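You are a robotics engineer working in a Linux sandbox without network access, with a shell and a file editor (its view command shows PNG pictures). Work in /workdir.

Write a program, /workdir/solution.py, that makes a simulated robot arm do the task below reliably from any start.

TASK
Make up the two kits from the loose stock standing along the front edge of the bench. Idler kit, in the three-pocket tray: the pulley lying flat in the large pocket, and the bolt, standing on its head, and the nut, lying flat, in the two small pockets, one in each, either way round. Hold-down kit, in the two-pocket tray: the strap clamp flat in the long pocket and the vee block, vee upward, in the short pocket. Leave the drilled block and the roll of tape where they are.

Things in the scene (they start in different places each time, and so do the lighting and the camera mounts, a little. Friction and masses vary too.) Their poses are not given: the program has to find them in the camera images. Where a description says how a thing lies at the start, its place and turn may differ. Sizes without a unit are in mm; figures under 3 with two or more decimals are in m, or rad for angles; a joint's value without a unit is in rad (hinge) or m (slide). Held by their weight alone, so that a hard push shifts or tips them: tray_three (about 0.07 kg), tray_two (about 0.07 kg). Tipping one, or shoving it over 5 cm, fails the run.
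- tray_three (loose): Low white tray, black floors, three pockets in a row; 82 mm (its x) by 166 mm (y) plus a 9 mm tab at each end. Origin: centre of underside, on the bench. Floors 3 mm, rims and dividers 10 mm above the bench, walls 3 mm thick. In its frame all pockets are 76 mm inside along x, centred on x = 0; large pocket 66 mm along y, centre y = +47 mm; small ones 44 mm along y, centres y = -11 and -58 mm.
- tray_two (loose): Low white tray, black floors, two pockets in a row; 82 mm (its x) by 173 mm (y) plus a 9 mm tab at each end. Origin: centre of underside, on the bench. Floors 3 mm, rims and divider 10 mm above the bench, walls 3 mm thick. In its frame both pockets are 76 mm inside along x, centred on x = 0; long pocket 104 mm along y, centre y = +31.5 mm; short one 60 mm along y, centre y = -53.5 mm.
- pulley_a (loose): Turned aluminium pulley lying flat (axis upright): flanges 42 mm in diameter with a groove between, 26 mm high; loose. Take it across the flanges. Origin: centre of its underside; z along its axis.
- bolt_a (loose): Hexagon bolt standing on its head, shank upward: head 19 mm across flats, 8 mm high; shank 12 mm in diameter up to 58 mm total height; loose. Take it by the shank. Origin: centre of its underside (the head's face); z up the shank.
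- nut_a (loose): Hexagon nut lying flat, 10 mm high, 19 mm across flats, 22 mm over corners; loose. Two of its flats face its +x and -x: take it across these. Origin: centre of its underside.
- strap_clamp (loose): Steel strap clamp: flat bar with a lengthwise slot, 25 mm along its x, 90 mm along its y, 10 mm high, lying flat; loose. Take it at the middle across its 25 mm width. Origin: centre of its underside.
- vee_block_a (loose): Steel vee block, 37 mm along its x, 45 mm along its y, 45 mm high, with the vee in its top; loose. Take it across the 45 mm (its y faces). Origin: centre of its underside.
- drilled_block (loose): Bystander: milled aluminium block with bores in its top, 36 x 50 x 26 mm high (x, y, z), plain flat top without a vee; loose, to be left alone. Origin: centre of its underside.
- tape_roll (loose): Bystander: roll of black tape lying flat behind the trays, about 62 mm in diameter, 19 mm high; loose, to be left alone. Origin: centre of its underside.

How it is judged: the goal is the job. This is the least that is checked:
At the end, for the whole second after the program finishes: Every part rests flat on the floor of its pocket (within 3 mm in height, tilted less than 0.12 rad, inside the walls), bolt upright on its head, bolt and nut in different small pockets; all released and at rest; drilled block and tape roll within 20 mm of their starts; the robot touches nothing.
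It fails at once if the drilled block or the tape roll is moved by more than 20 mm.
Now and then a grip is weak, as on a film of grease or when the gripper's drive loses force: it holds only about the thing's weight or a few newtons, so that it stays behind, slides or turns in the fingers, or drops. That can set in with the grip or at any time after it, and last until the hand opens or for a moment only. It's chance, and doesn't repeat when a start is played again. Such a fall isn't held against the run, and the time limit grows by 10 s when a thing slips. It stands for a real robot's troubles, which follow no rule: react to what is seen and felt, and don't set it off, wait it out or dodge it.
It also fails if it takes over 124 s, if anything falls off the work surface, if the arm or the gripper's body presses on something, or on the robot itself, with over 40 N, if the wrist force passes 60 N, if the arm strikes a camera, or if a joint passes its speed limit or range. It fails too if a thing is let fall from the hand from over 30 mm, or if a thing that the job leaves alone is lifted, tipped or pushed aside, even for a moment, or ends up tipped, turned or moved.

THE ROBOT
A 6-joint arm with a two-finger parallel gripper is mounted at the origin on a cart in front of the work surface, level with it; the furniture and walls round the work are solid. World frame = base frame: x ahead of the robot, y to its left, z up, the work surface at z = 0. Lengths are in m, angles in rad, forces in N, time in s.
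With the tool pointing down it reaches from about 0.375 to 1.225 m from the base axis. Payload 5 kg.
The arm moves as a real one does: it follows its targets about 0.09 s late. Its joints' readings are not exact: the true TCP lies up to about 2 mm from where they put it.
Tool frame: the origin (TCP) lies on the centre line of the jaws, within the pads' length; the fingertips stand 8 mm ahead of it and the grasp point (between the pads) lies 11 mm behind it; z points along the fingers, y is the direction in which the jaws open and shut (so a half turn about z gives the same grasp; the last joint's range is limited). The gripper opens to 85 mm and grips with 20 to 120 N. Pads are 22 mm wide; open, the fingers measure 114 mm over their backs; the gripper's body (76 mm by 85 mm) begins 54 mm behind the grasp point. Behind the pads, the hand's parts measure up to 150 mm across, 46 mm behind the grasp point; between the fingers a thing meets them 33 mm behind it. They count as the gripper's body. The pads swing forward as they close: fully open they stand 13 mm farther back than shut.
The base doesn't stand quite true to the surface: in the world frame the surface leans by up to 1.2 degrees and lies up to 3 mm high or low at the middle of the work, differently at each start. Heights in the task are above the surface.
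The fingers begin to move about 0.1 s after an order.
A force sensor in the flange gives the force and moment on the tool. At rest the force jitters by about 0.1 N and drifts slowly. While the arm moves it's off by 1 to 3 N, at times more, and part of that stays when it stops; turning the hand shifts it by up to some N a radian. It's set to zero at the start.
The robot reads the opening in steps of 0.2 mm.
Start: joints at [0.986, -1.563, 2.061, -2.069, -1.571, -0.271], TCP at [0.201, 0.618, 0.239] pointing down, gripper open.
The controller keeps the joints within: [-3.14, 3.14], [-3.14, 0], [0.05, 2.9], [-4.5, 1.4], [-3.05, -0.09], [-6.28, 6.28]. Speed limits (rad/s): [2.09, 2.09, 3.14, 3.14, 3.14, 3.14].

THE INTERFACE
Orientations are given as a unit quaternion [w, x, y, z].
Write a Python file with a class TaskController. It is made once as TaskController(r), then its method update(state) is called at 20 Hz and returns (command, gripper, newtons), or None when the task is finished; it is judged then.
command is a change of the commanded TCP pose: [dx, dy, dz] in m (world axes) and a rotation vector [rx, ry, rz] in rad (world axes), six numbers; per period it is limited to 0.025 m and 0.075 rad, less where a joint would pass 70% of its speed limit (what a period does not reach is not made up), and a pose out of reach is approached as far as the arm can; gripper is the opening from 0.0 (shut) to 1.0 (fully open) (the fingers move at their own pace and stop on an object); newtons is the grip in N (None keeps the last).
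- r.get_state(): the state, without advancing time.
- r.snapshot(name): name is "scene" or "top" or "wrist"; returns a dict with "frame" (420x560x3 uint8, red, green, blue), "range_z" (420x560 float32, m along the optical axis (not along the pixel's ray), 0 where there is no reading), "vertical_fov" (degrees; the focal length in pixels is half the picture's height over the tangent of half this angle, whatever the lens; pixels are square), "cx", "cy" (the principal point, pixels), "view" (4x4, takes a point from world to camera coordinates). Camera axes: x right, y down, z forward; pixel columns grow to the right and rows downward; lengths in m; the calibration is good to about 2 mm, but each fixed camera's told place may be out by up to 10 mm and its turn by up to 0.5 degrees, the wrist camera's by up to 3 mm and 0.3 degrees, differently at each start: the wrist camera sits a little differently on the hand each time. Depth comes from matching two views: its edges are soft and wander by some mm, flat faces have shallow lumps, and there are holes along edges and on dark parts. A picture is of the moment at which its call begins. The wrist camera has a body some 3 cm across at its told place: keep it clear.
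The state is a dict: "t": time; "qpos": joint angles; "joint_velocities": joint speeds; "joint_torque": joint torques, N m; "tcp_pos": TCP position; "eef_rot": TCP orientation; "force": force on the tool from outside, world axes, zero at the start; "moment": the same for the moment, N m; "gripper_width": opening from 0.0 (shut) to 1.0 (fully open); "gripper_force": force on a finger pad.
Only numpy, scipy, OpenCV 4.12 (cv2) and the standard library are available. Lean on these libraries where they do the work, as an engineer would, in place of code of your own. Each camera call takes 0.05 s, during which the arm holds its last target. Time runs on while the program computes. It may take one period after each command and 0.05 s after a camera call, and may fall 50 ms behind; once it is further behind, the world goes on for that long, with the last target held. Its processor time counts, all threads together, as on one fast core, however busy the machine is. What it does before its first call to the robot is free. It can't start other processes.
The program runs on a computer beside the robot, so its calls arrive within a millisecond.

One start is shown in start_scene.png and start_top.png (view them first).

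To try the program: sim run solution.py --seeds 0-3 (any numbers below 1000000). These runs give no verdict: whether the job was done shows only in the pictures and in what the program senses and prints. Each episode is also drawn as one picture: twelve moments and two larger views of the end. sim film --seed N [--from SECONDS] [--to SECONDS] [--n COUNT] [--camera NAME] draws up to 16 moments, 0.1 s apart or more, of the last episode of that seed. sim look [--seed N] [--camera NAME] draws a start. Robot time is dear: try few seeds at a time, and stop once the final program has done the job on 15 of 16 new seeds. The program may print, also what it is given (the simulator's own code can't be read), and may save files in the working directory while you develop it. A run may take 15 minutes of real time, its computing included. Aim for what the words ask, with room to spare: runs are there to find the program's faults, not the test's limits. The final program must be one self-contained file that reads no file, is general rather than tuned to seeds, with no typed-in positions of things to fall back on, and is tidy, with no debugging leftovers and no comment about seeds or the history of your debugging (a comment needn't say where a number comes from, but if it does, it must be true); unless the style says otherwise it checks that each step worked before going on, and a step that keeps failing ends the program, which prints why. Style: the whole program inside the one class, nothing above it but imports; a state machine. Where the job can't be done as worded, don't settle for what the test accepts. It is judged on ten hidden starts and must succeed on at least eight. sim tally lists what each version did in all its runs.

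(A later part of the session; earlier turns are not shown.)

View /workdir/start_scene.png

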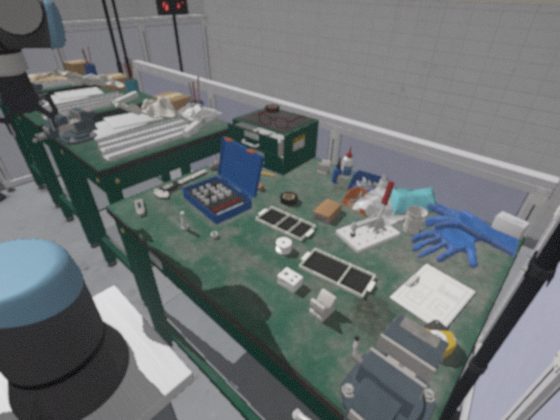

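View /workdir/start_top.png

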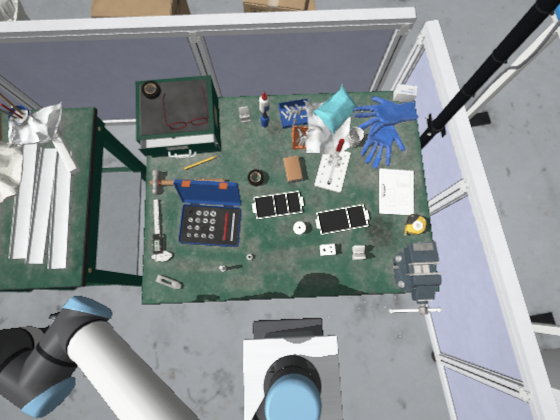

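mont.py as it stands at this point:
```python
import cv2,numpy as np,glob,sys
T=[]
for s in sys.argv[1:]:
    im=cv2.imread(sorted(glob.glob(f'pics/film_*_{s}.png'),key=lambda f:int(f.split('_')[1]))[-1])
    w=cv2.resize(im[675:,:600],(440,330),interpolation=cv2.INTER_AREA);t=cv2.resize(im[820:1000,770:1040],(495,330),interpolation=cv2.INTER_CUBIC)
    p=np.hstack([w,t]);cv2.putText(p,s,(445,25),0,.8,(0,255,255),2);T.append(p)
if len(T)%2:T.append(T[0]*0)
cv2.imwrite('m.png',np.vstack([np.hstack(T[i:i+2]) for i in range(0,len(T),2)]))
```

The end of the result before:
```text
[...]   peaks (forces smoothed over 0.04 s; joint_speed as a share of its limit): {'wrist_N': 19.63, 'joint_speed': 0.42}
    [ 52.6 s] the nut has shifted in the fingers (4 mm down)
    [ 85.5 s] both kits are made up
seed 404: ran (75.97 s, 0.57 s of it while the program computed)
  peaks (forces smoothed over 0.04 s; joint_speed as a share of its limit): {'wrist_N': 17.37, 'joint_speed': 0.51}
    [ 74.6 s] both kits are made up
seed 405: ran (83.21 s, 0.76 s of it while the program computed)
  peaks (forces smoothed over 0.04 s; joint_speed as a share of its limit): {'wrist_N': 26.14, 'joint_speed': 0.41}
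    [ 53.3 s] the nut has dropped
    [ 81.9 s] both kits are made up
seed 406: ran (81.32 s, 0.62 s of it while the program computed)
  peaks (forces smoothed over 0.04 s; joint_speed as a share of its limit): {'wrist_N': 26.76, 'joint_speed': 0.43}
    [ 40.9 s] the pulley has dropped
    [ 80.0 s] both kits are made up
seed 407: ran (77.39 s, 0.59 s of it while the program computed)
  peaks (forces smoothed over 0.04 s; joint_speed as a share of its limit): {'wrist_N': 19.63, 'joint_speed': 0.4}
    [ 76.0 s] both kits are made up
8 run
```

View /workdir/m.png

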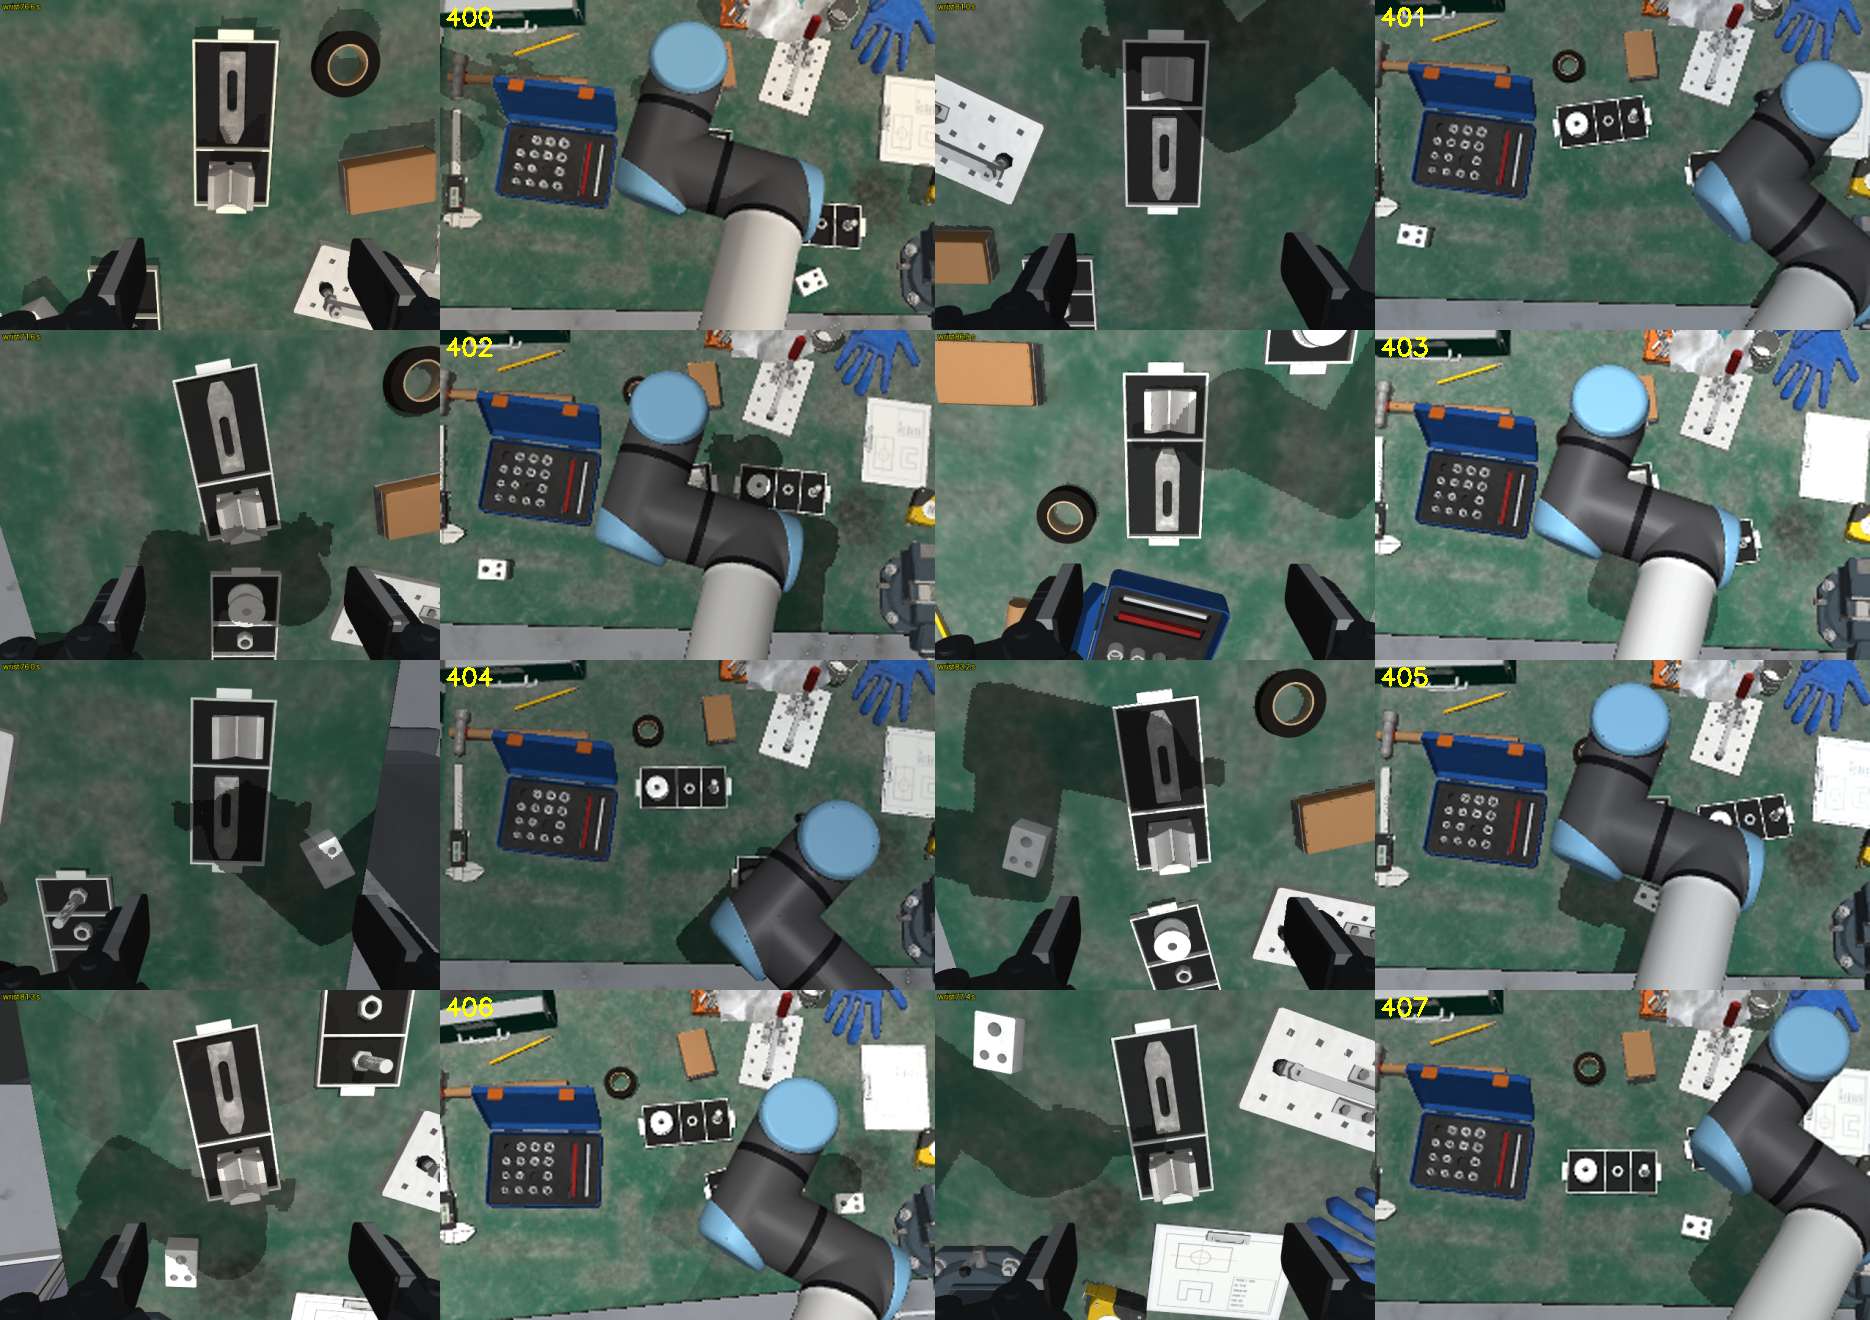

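```bash
cd /workdir; a=$(sim film --seed 401 --from 51.2 --to 52.6 --n 8 --camera wrist | cut -d' ' -f2); b=$(sim film --seed 405 --from 52 --to 53.4 --n 8 --camera wrist| cut -d' ' -f2); c=$(sim film --seed 403 --from 51.2 --to 52.6 --n 8 --camera wrist| cut -d' ' -f2); python3 -c "
import cv2,numpy as np
cv2.imwrite('m.png',np.vstack([cv2.imread(f) for f in ('$a','$b','$c')]))"
```

View /workdir/m.png

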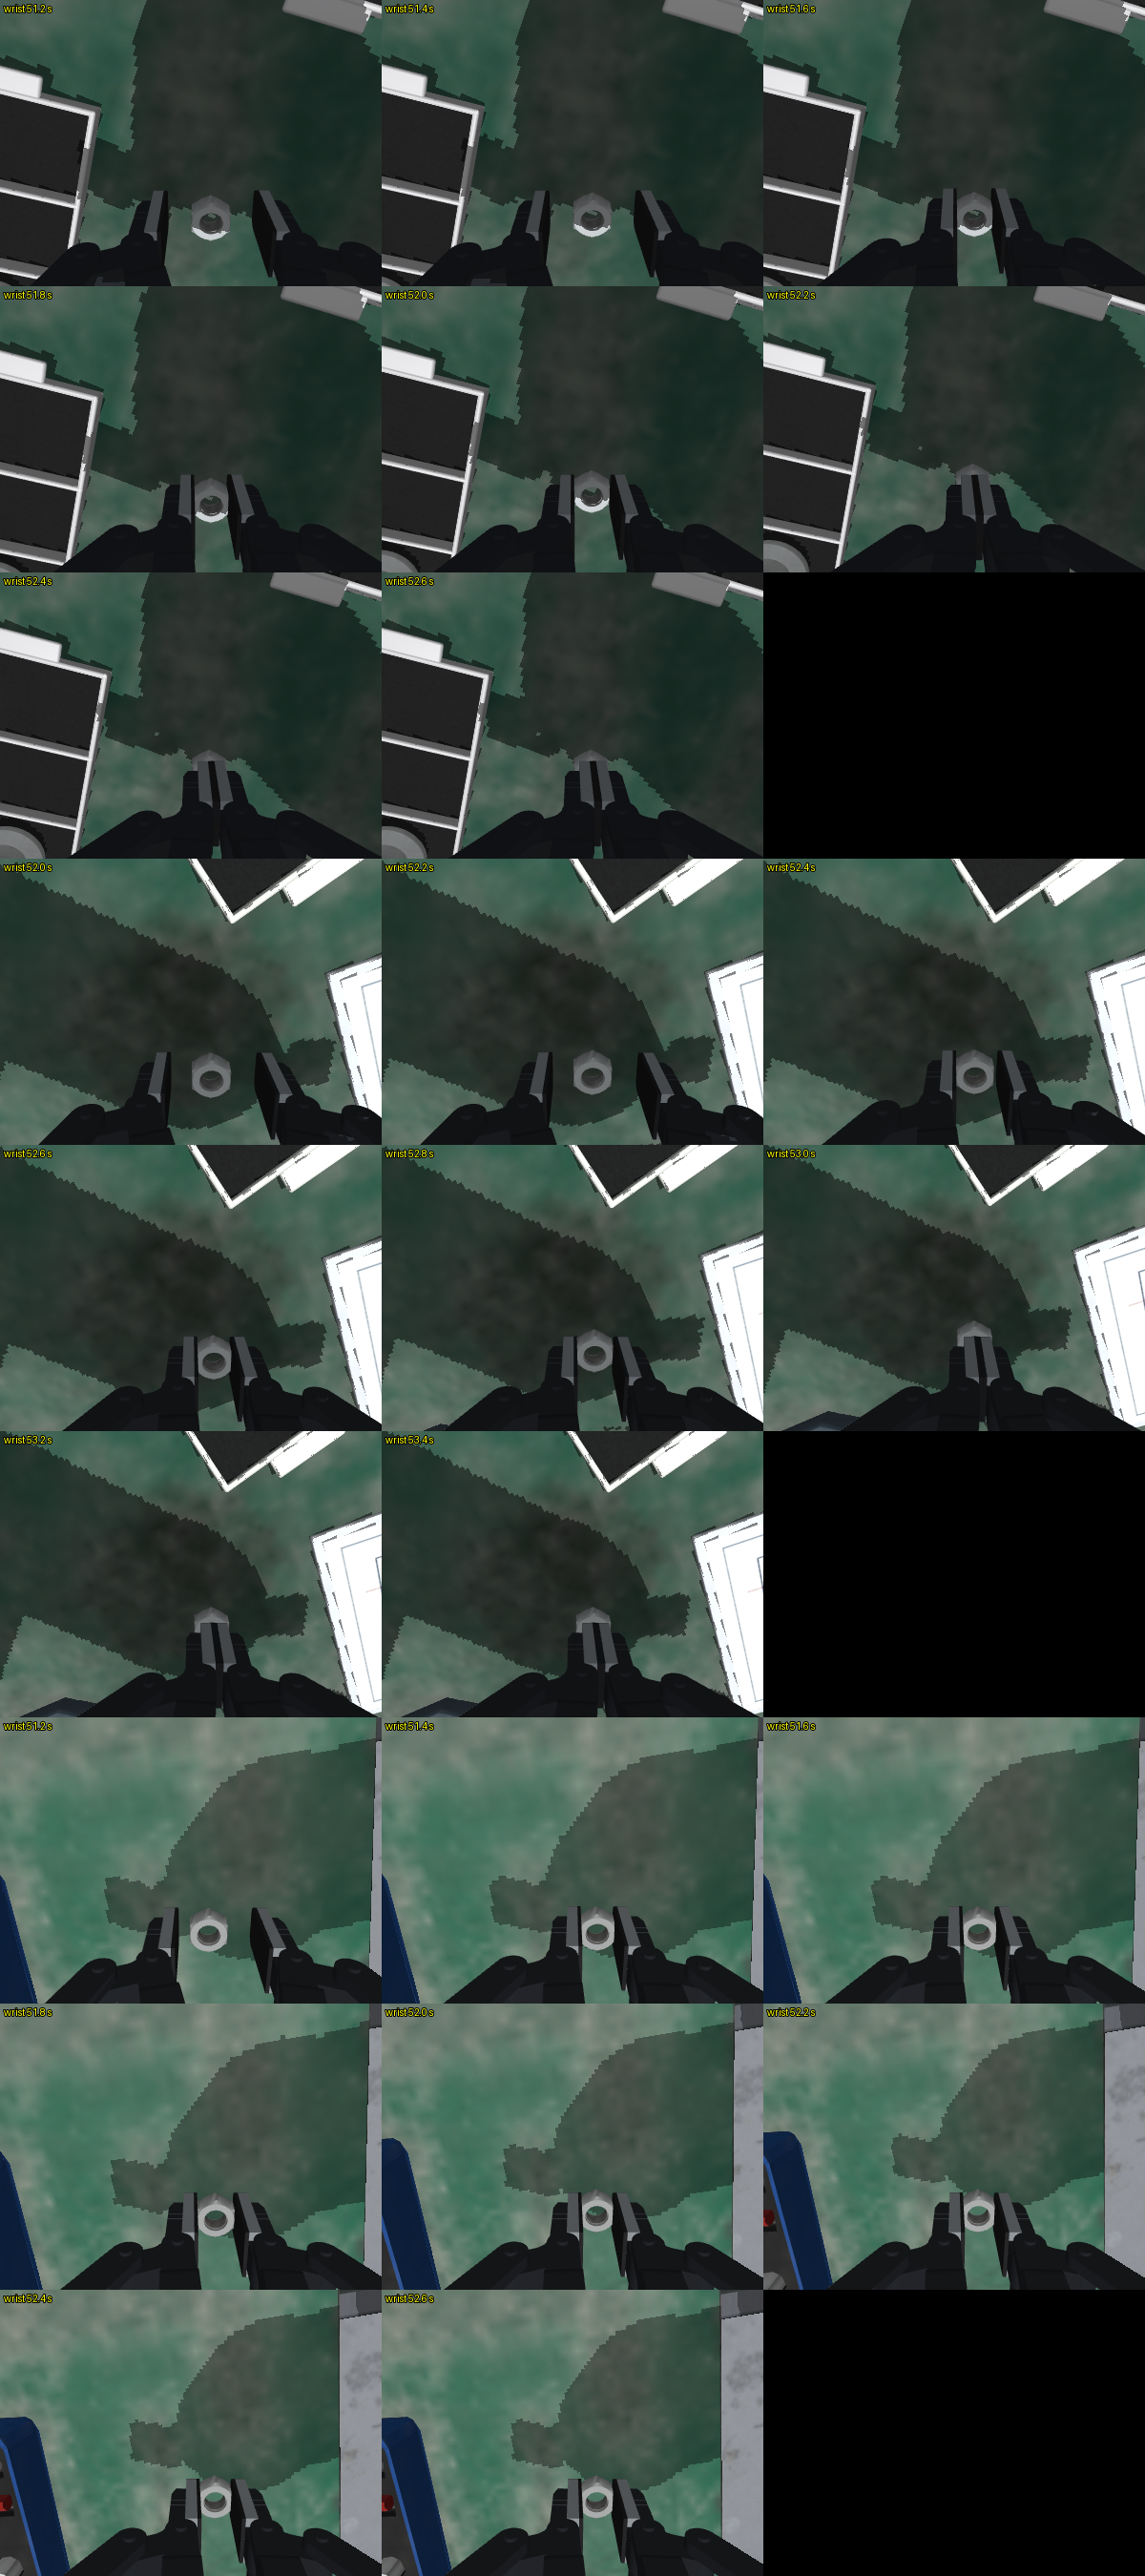

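```bash
cd /workdir; md5sum solution.py; sim run solution.py --seeds 408-415 | tee run_d.txt | grep -v -E "is seated|printed|drawn"; python3 mont.py $(seq 408 415)
```

View /workdir/m.png

```text
4e9d3a7af7dc175da75353d58f41d68c  solution.py
seed 408: ran (78.11 s, 0.61 s of it while the program computed)
  peaks (forces smoothed over 0.04 s; joint_speed as a share of its limit): {'wrist_N': 19.34, 'joint_speed': 0.56}
    [ 76.8 s] both kits are made up
seed 409: ran (81.56 s, 0.61 s of it while the program computed)
  peaks (forces smoothed over 0.04 s; joint_speed as a share of its limit): {'wrist_N': 27.37, 'joint_speed': 0.49}
    [ 80.2 s] both kits are made up
seed 410: ran (82.95 s, 0.4 s of it while the program computed)
  peaks (forces smoothed over 0.04 s; joint_speed as a share of its limit): {'wrist_N': 23.2, 'joint_speed': 0.6}
    [ 63.6 s] the bolt has shifted in the fingers (17 mm down)
    [ 64.7 s] felt no firm contact under the bolt
    [ 68.7 s] the bolt has shifted in the fingers (17 mm down)
    [ 69.7 s] felt no firm contact under the bolt
    [ 81.6 s] both kits are made up
seed 411: ran (75.08 s, 0.42 s of it while the program computed)
  peaks (forces smoothed over 0.04 s; joint_speed as a share of its limit): {'wrist_N': 31.09, 'joint_speed': 0.4}
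    [ 73.7 s] both kits are made up
seed 412: ran (72.8 s, 0.5 s of it while the program computed)
  peaks (forces smoothed over 0.04 s; joint_speed as a share of its limit): {'wrist_N': 18.23, 'joint_speed': 0.4}
    [ 71.5 s] both kits are made up
seed 413: ran (72.78 s, 0.53 s of it while the program computed)
  peaks (forces smoothed over 0.04 s; joint_speed as a share of its limit): {'wrist_N': 21.46, 'joint_speed': 0.45}
    [ 71.4 s] both kits are made up
seed 414: ran (77.18 s, 0.53 s of it while the program computed)
  peaks (forces smoothed over 0.04 s; joint_speed as a share of its limit): {'wrist_N': 18.69, 'joint_speed': 0.45}
    [ 13.4 s] the vee block has shifted in the fingers (17 mm down)
    [ 14.5 s] felt no firm contact under the vee block
    [ 75.8 s] both kits are made up
seed 415: ran (84.53 s, 0.47 s of it while the program computed)
  peaks (forces smoothed over 0.04 s; joint_speed as a share of its limit): {'wrist_N': 27.37, 'joint_speed': 0.62}
    [ 66.8 s] the nut has dropped
    [ 83.2 s] both kits are made up
8 run
```

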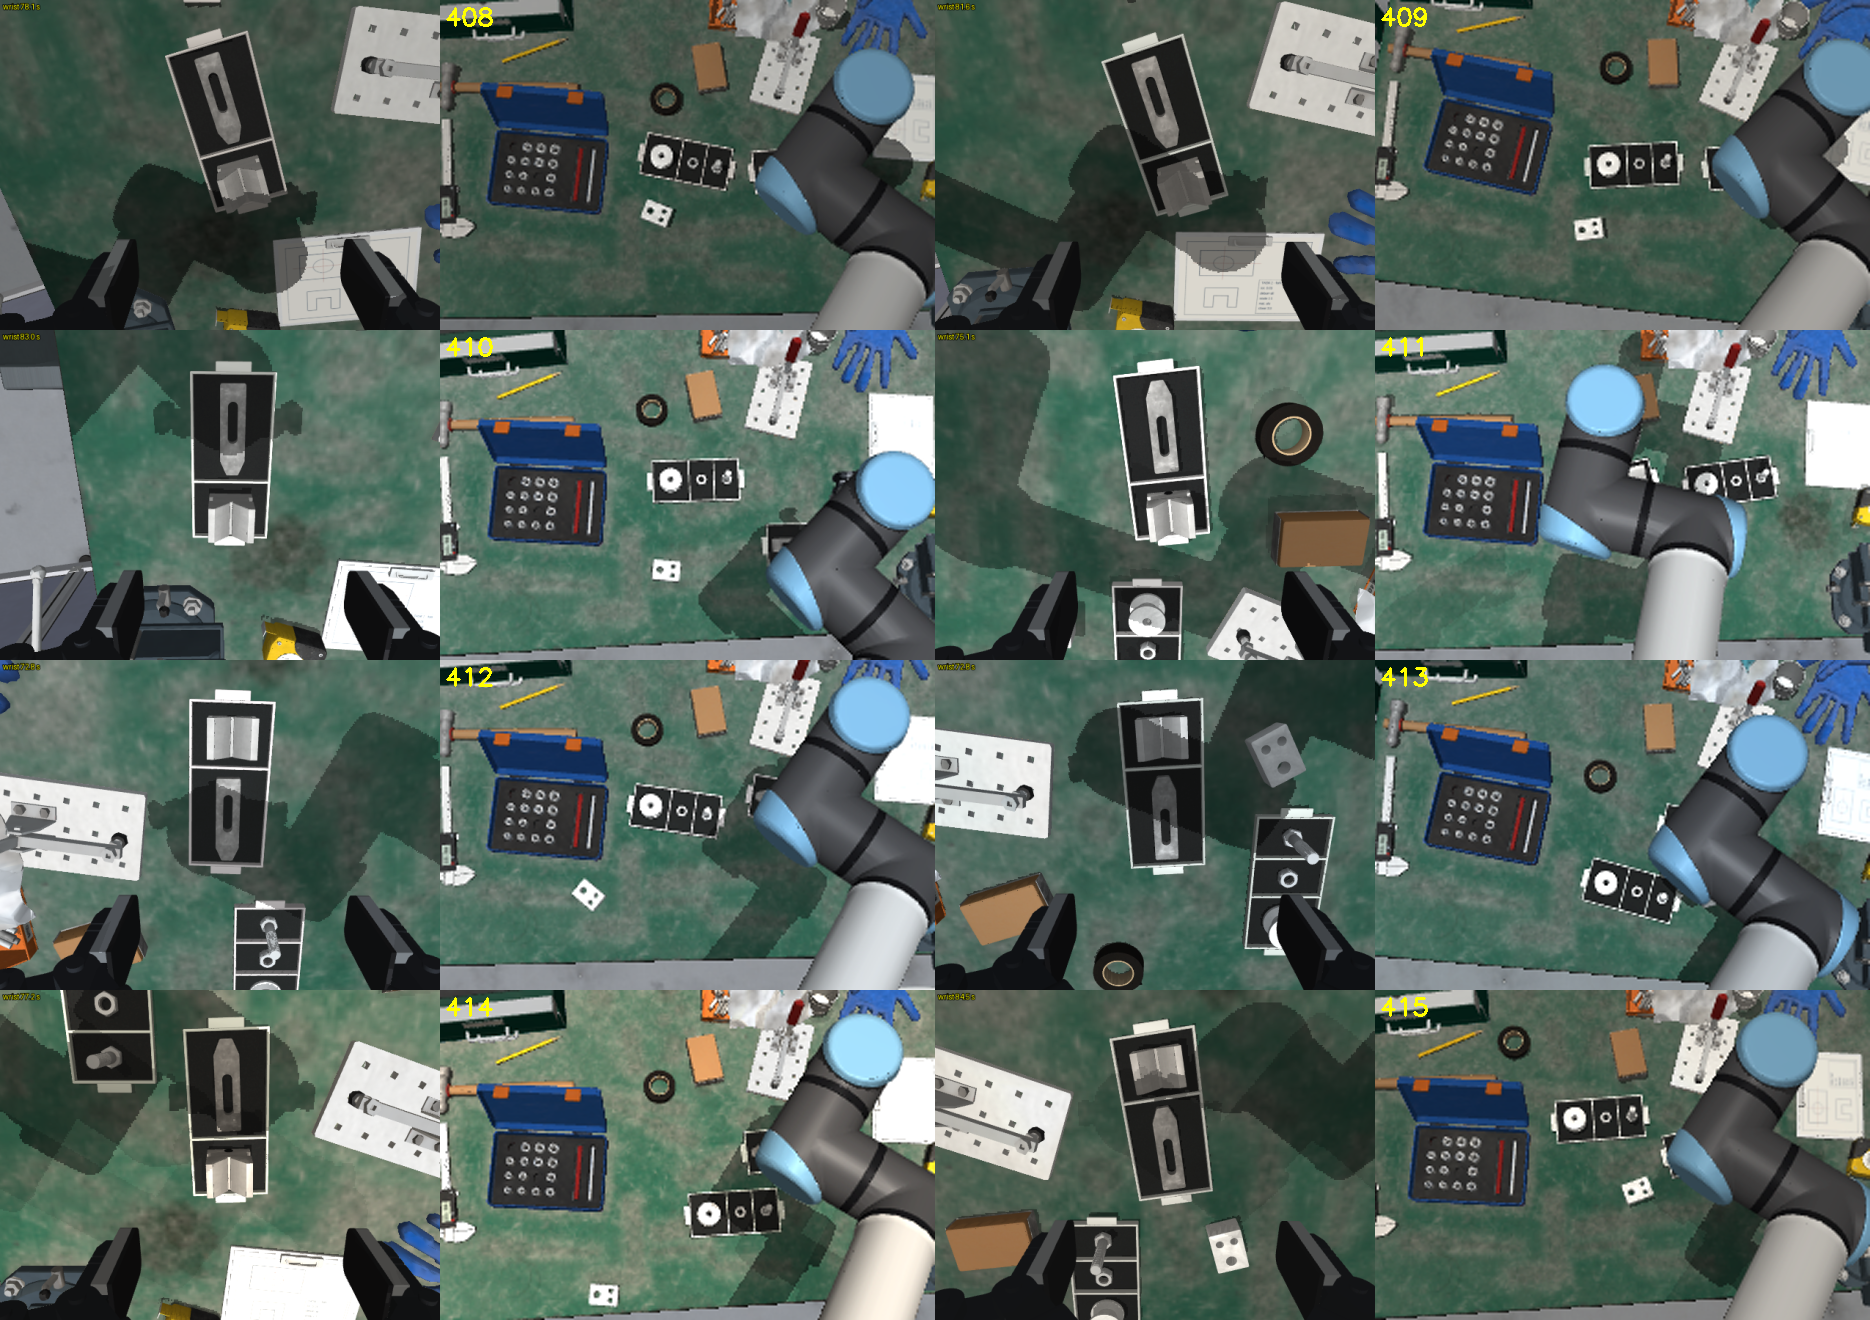

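```bash
cd /workdir; a=$(sim film --seed 400 --from 73.9 --to 74.3 --n 3 --camera wrist | cut -d' ' -f2); b=$(sim film --seed 403 --from 84.0 --to 84.4 --n 3 --camera wrist| cut -d' ' -f2); python3 -c "
import cv2,numpy as np
cv2.imwrite('m.png',np.vstack([cv2.imread(f) for f in ('$a','$b')]))"
python3 - <<'E'
import ast,re
s=open('solution.py').read();t=ast.parse(s)
print([type(n).__name__ for n in t.body])
c=t.body[-1]
names=[n.name for n in c.body if isinstance(n,ast.FunctionDef)]+re.findall(r'\b[A-Z][A-Z_]{3,}\b',s)
print({n for n in names if len(re.findall(r'\b'+n+r'\b',s))<2}, len(s.splitlines()))
print(re.findall(r'seed|open\(|pickle',s))
E
sim tally | tail -15; md5sum solution.py
```

View /workdir/m.png

```text
['ImportFrom', 'Import', 'Import', 'ImportFrom', 'ImportFrom', 'ClassDef']
{'INTER_CUBIC', 'TM_CCORR', 'MORPH_CLOSE', 'MORPH_ELLIPSE', '__init__', 'MORPH_TOPHAT', 'update'} 967
[]
versions 1-8: 13 runs
version 9, dev.py: 1 runs, on seeds 5; peak wrist force 12 N, highest fall 4 mm, largest shift of a thing to be left alone 0 mm
version 10, solution.py: 10 runs, on seeds 100-109; peak wrist force 33 N, highest fall 0 mm, largest shift of a thing to be left alone 0 mm
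version 11, dev.py: 1 runs, on seeds 109; peak wrist force 2 N, highest fall 0 mm, largest shift of a thing to be left alone 0 mm
version 12, dev.py: 1 runs, on seeds 109; peak wrist force 31 N, highest fall 0 mm, largest shift of a thing to be left alone 0 mm
version 13, dev.py: 1 runs, on seeds 109; peak wrist force 31 N, highest fall 7 mm, largest shift of a thing to be left alone 0 mm
version 14, solution.py: 8 runs, on seeds 200-207; peak wrist force 25 N, highest fall 0 mm, largest shift of a thing to be left alone 0 mm
version 15, dev.py: 1 runs, on seeds 207; peak wrist force 2 N, highest fall 0 mm, largest shift of a thing to be left alone 0 mm
version 16, dev.py: 1 runs, on seeds 207; peak wrist force 23 N, highest fall 0 mm, largest shift of a thing to be left alone 0 mm
version 17, solution.py: 8 runs, on seeds 300-307; peak wrist force 32 N, highest fall 0 mm, largest shift of a thing to be left alone 0 mm
version 18, dev.py: 1 runs, on seeds 301; peak wrist force 2 N, highest fall 0 mm, largest shift of a thing to be left alone 0 mm
version 19, dev.py: 1 runs, on seeds 301; peak wrist force 8 N, highest fall 10 mm, largest shift of a thing to be left alone 0 mm
version 20, solution.py as it stands: 16 runs, on seeds 400-415; peak wrist force 31 N, highest fall 0 mm, largest shift of a thing to be left alone 0 mm
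4e9d3a7af7dc175da75353d58f41d68c  solution.py
```

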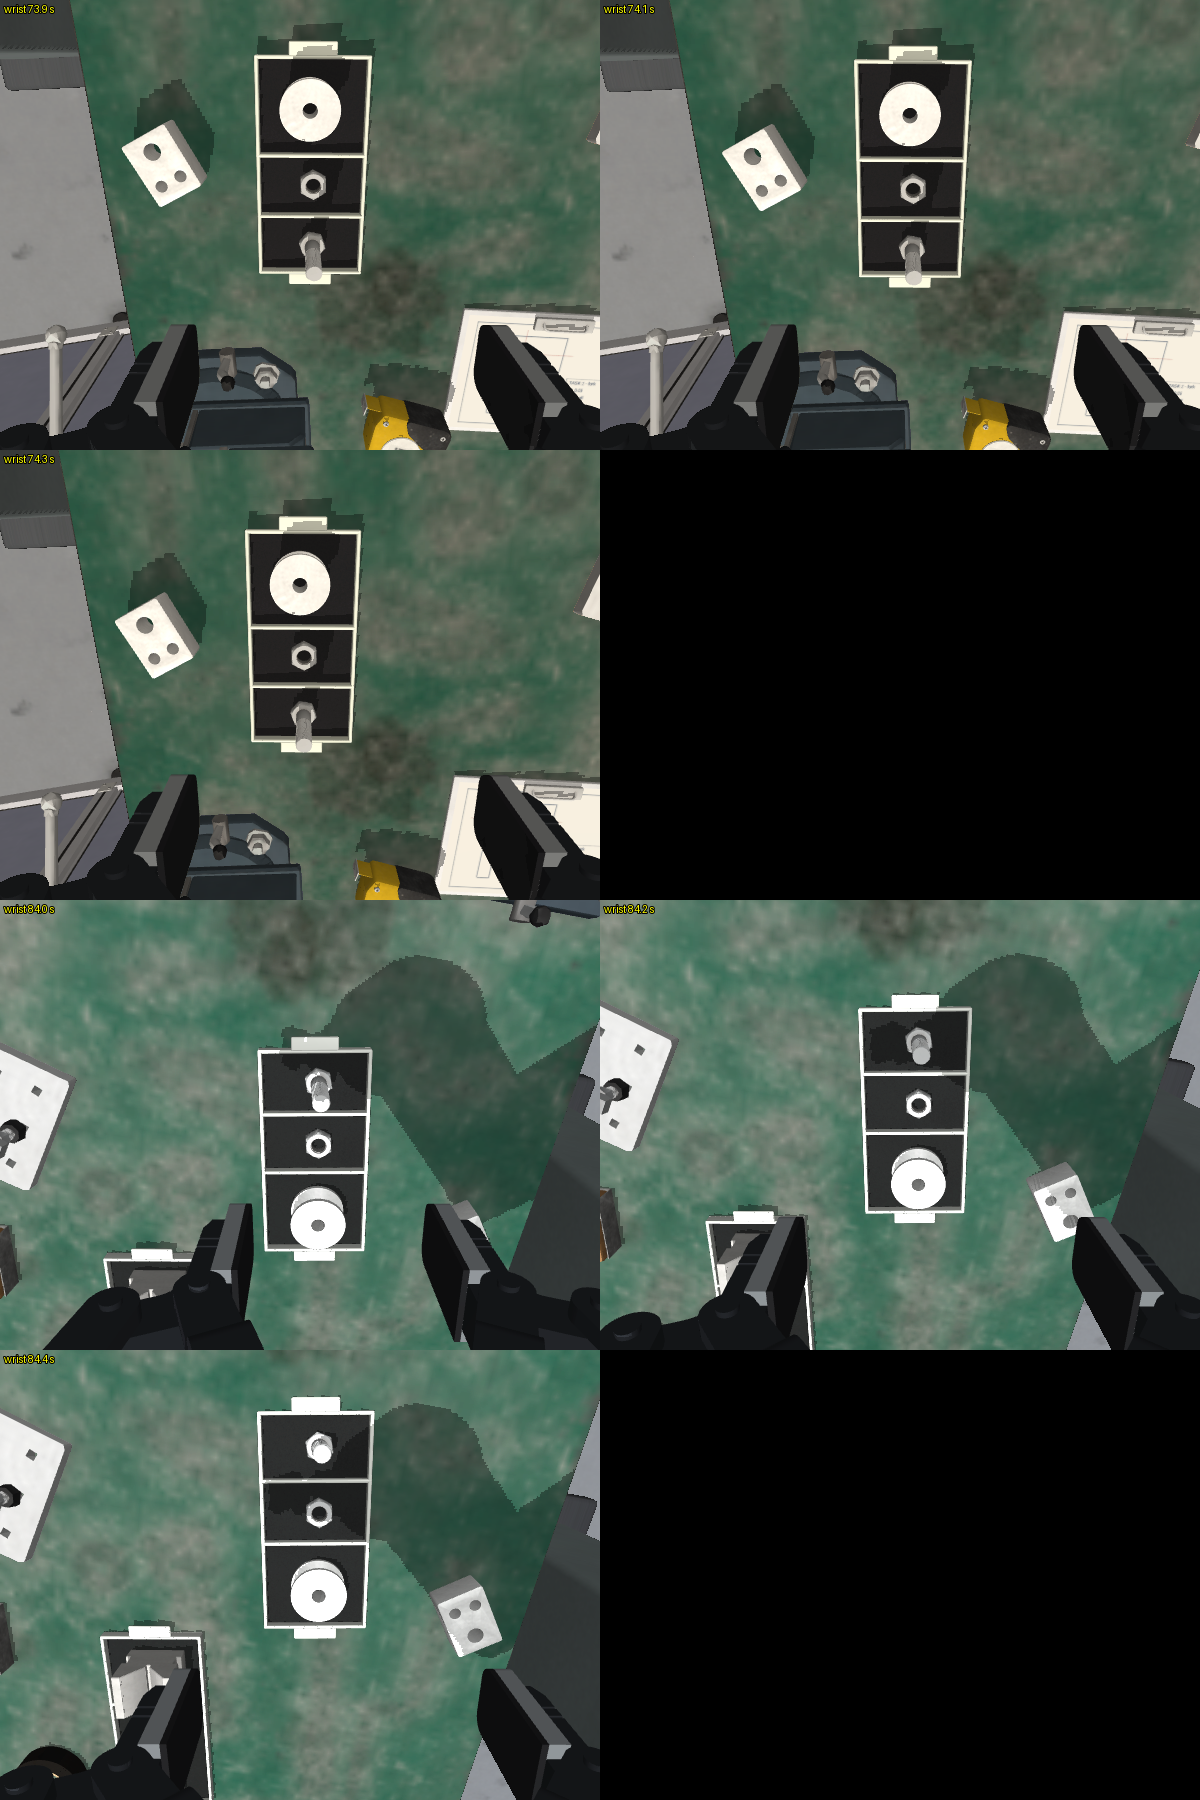

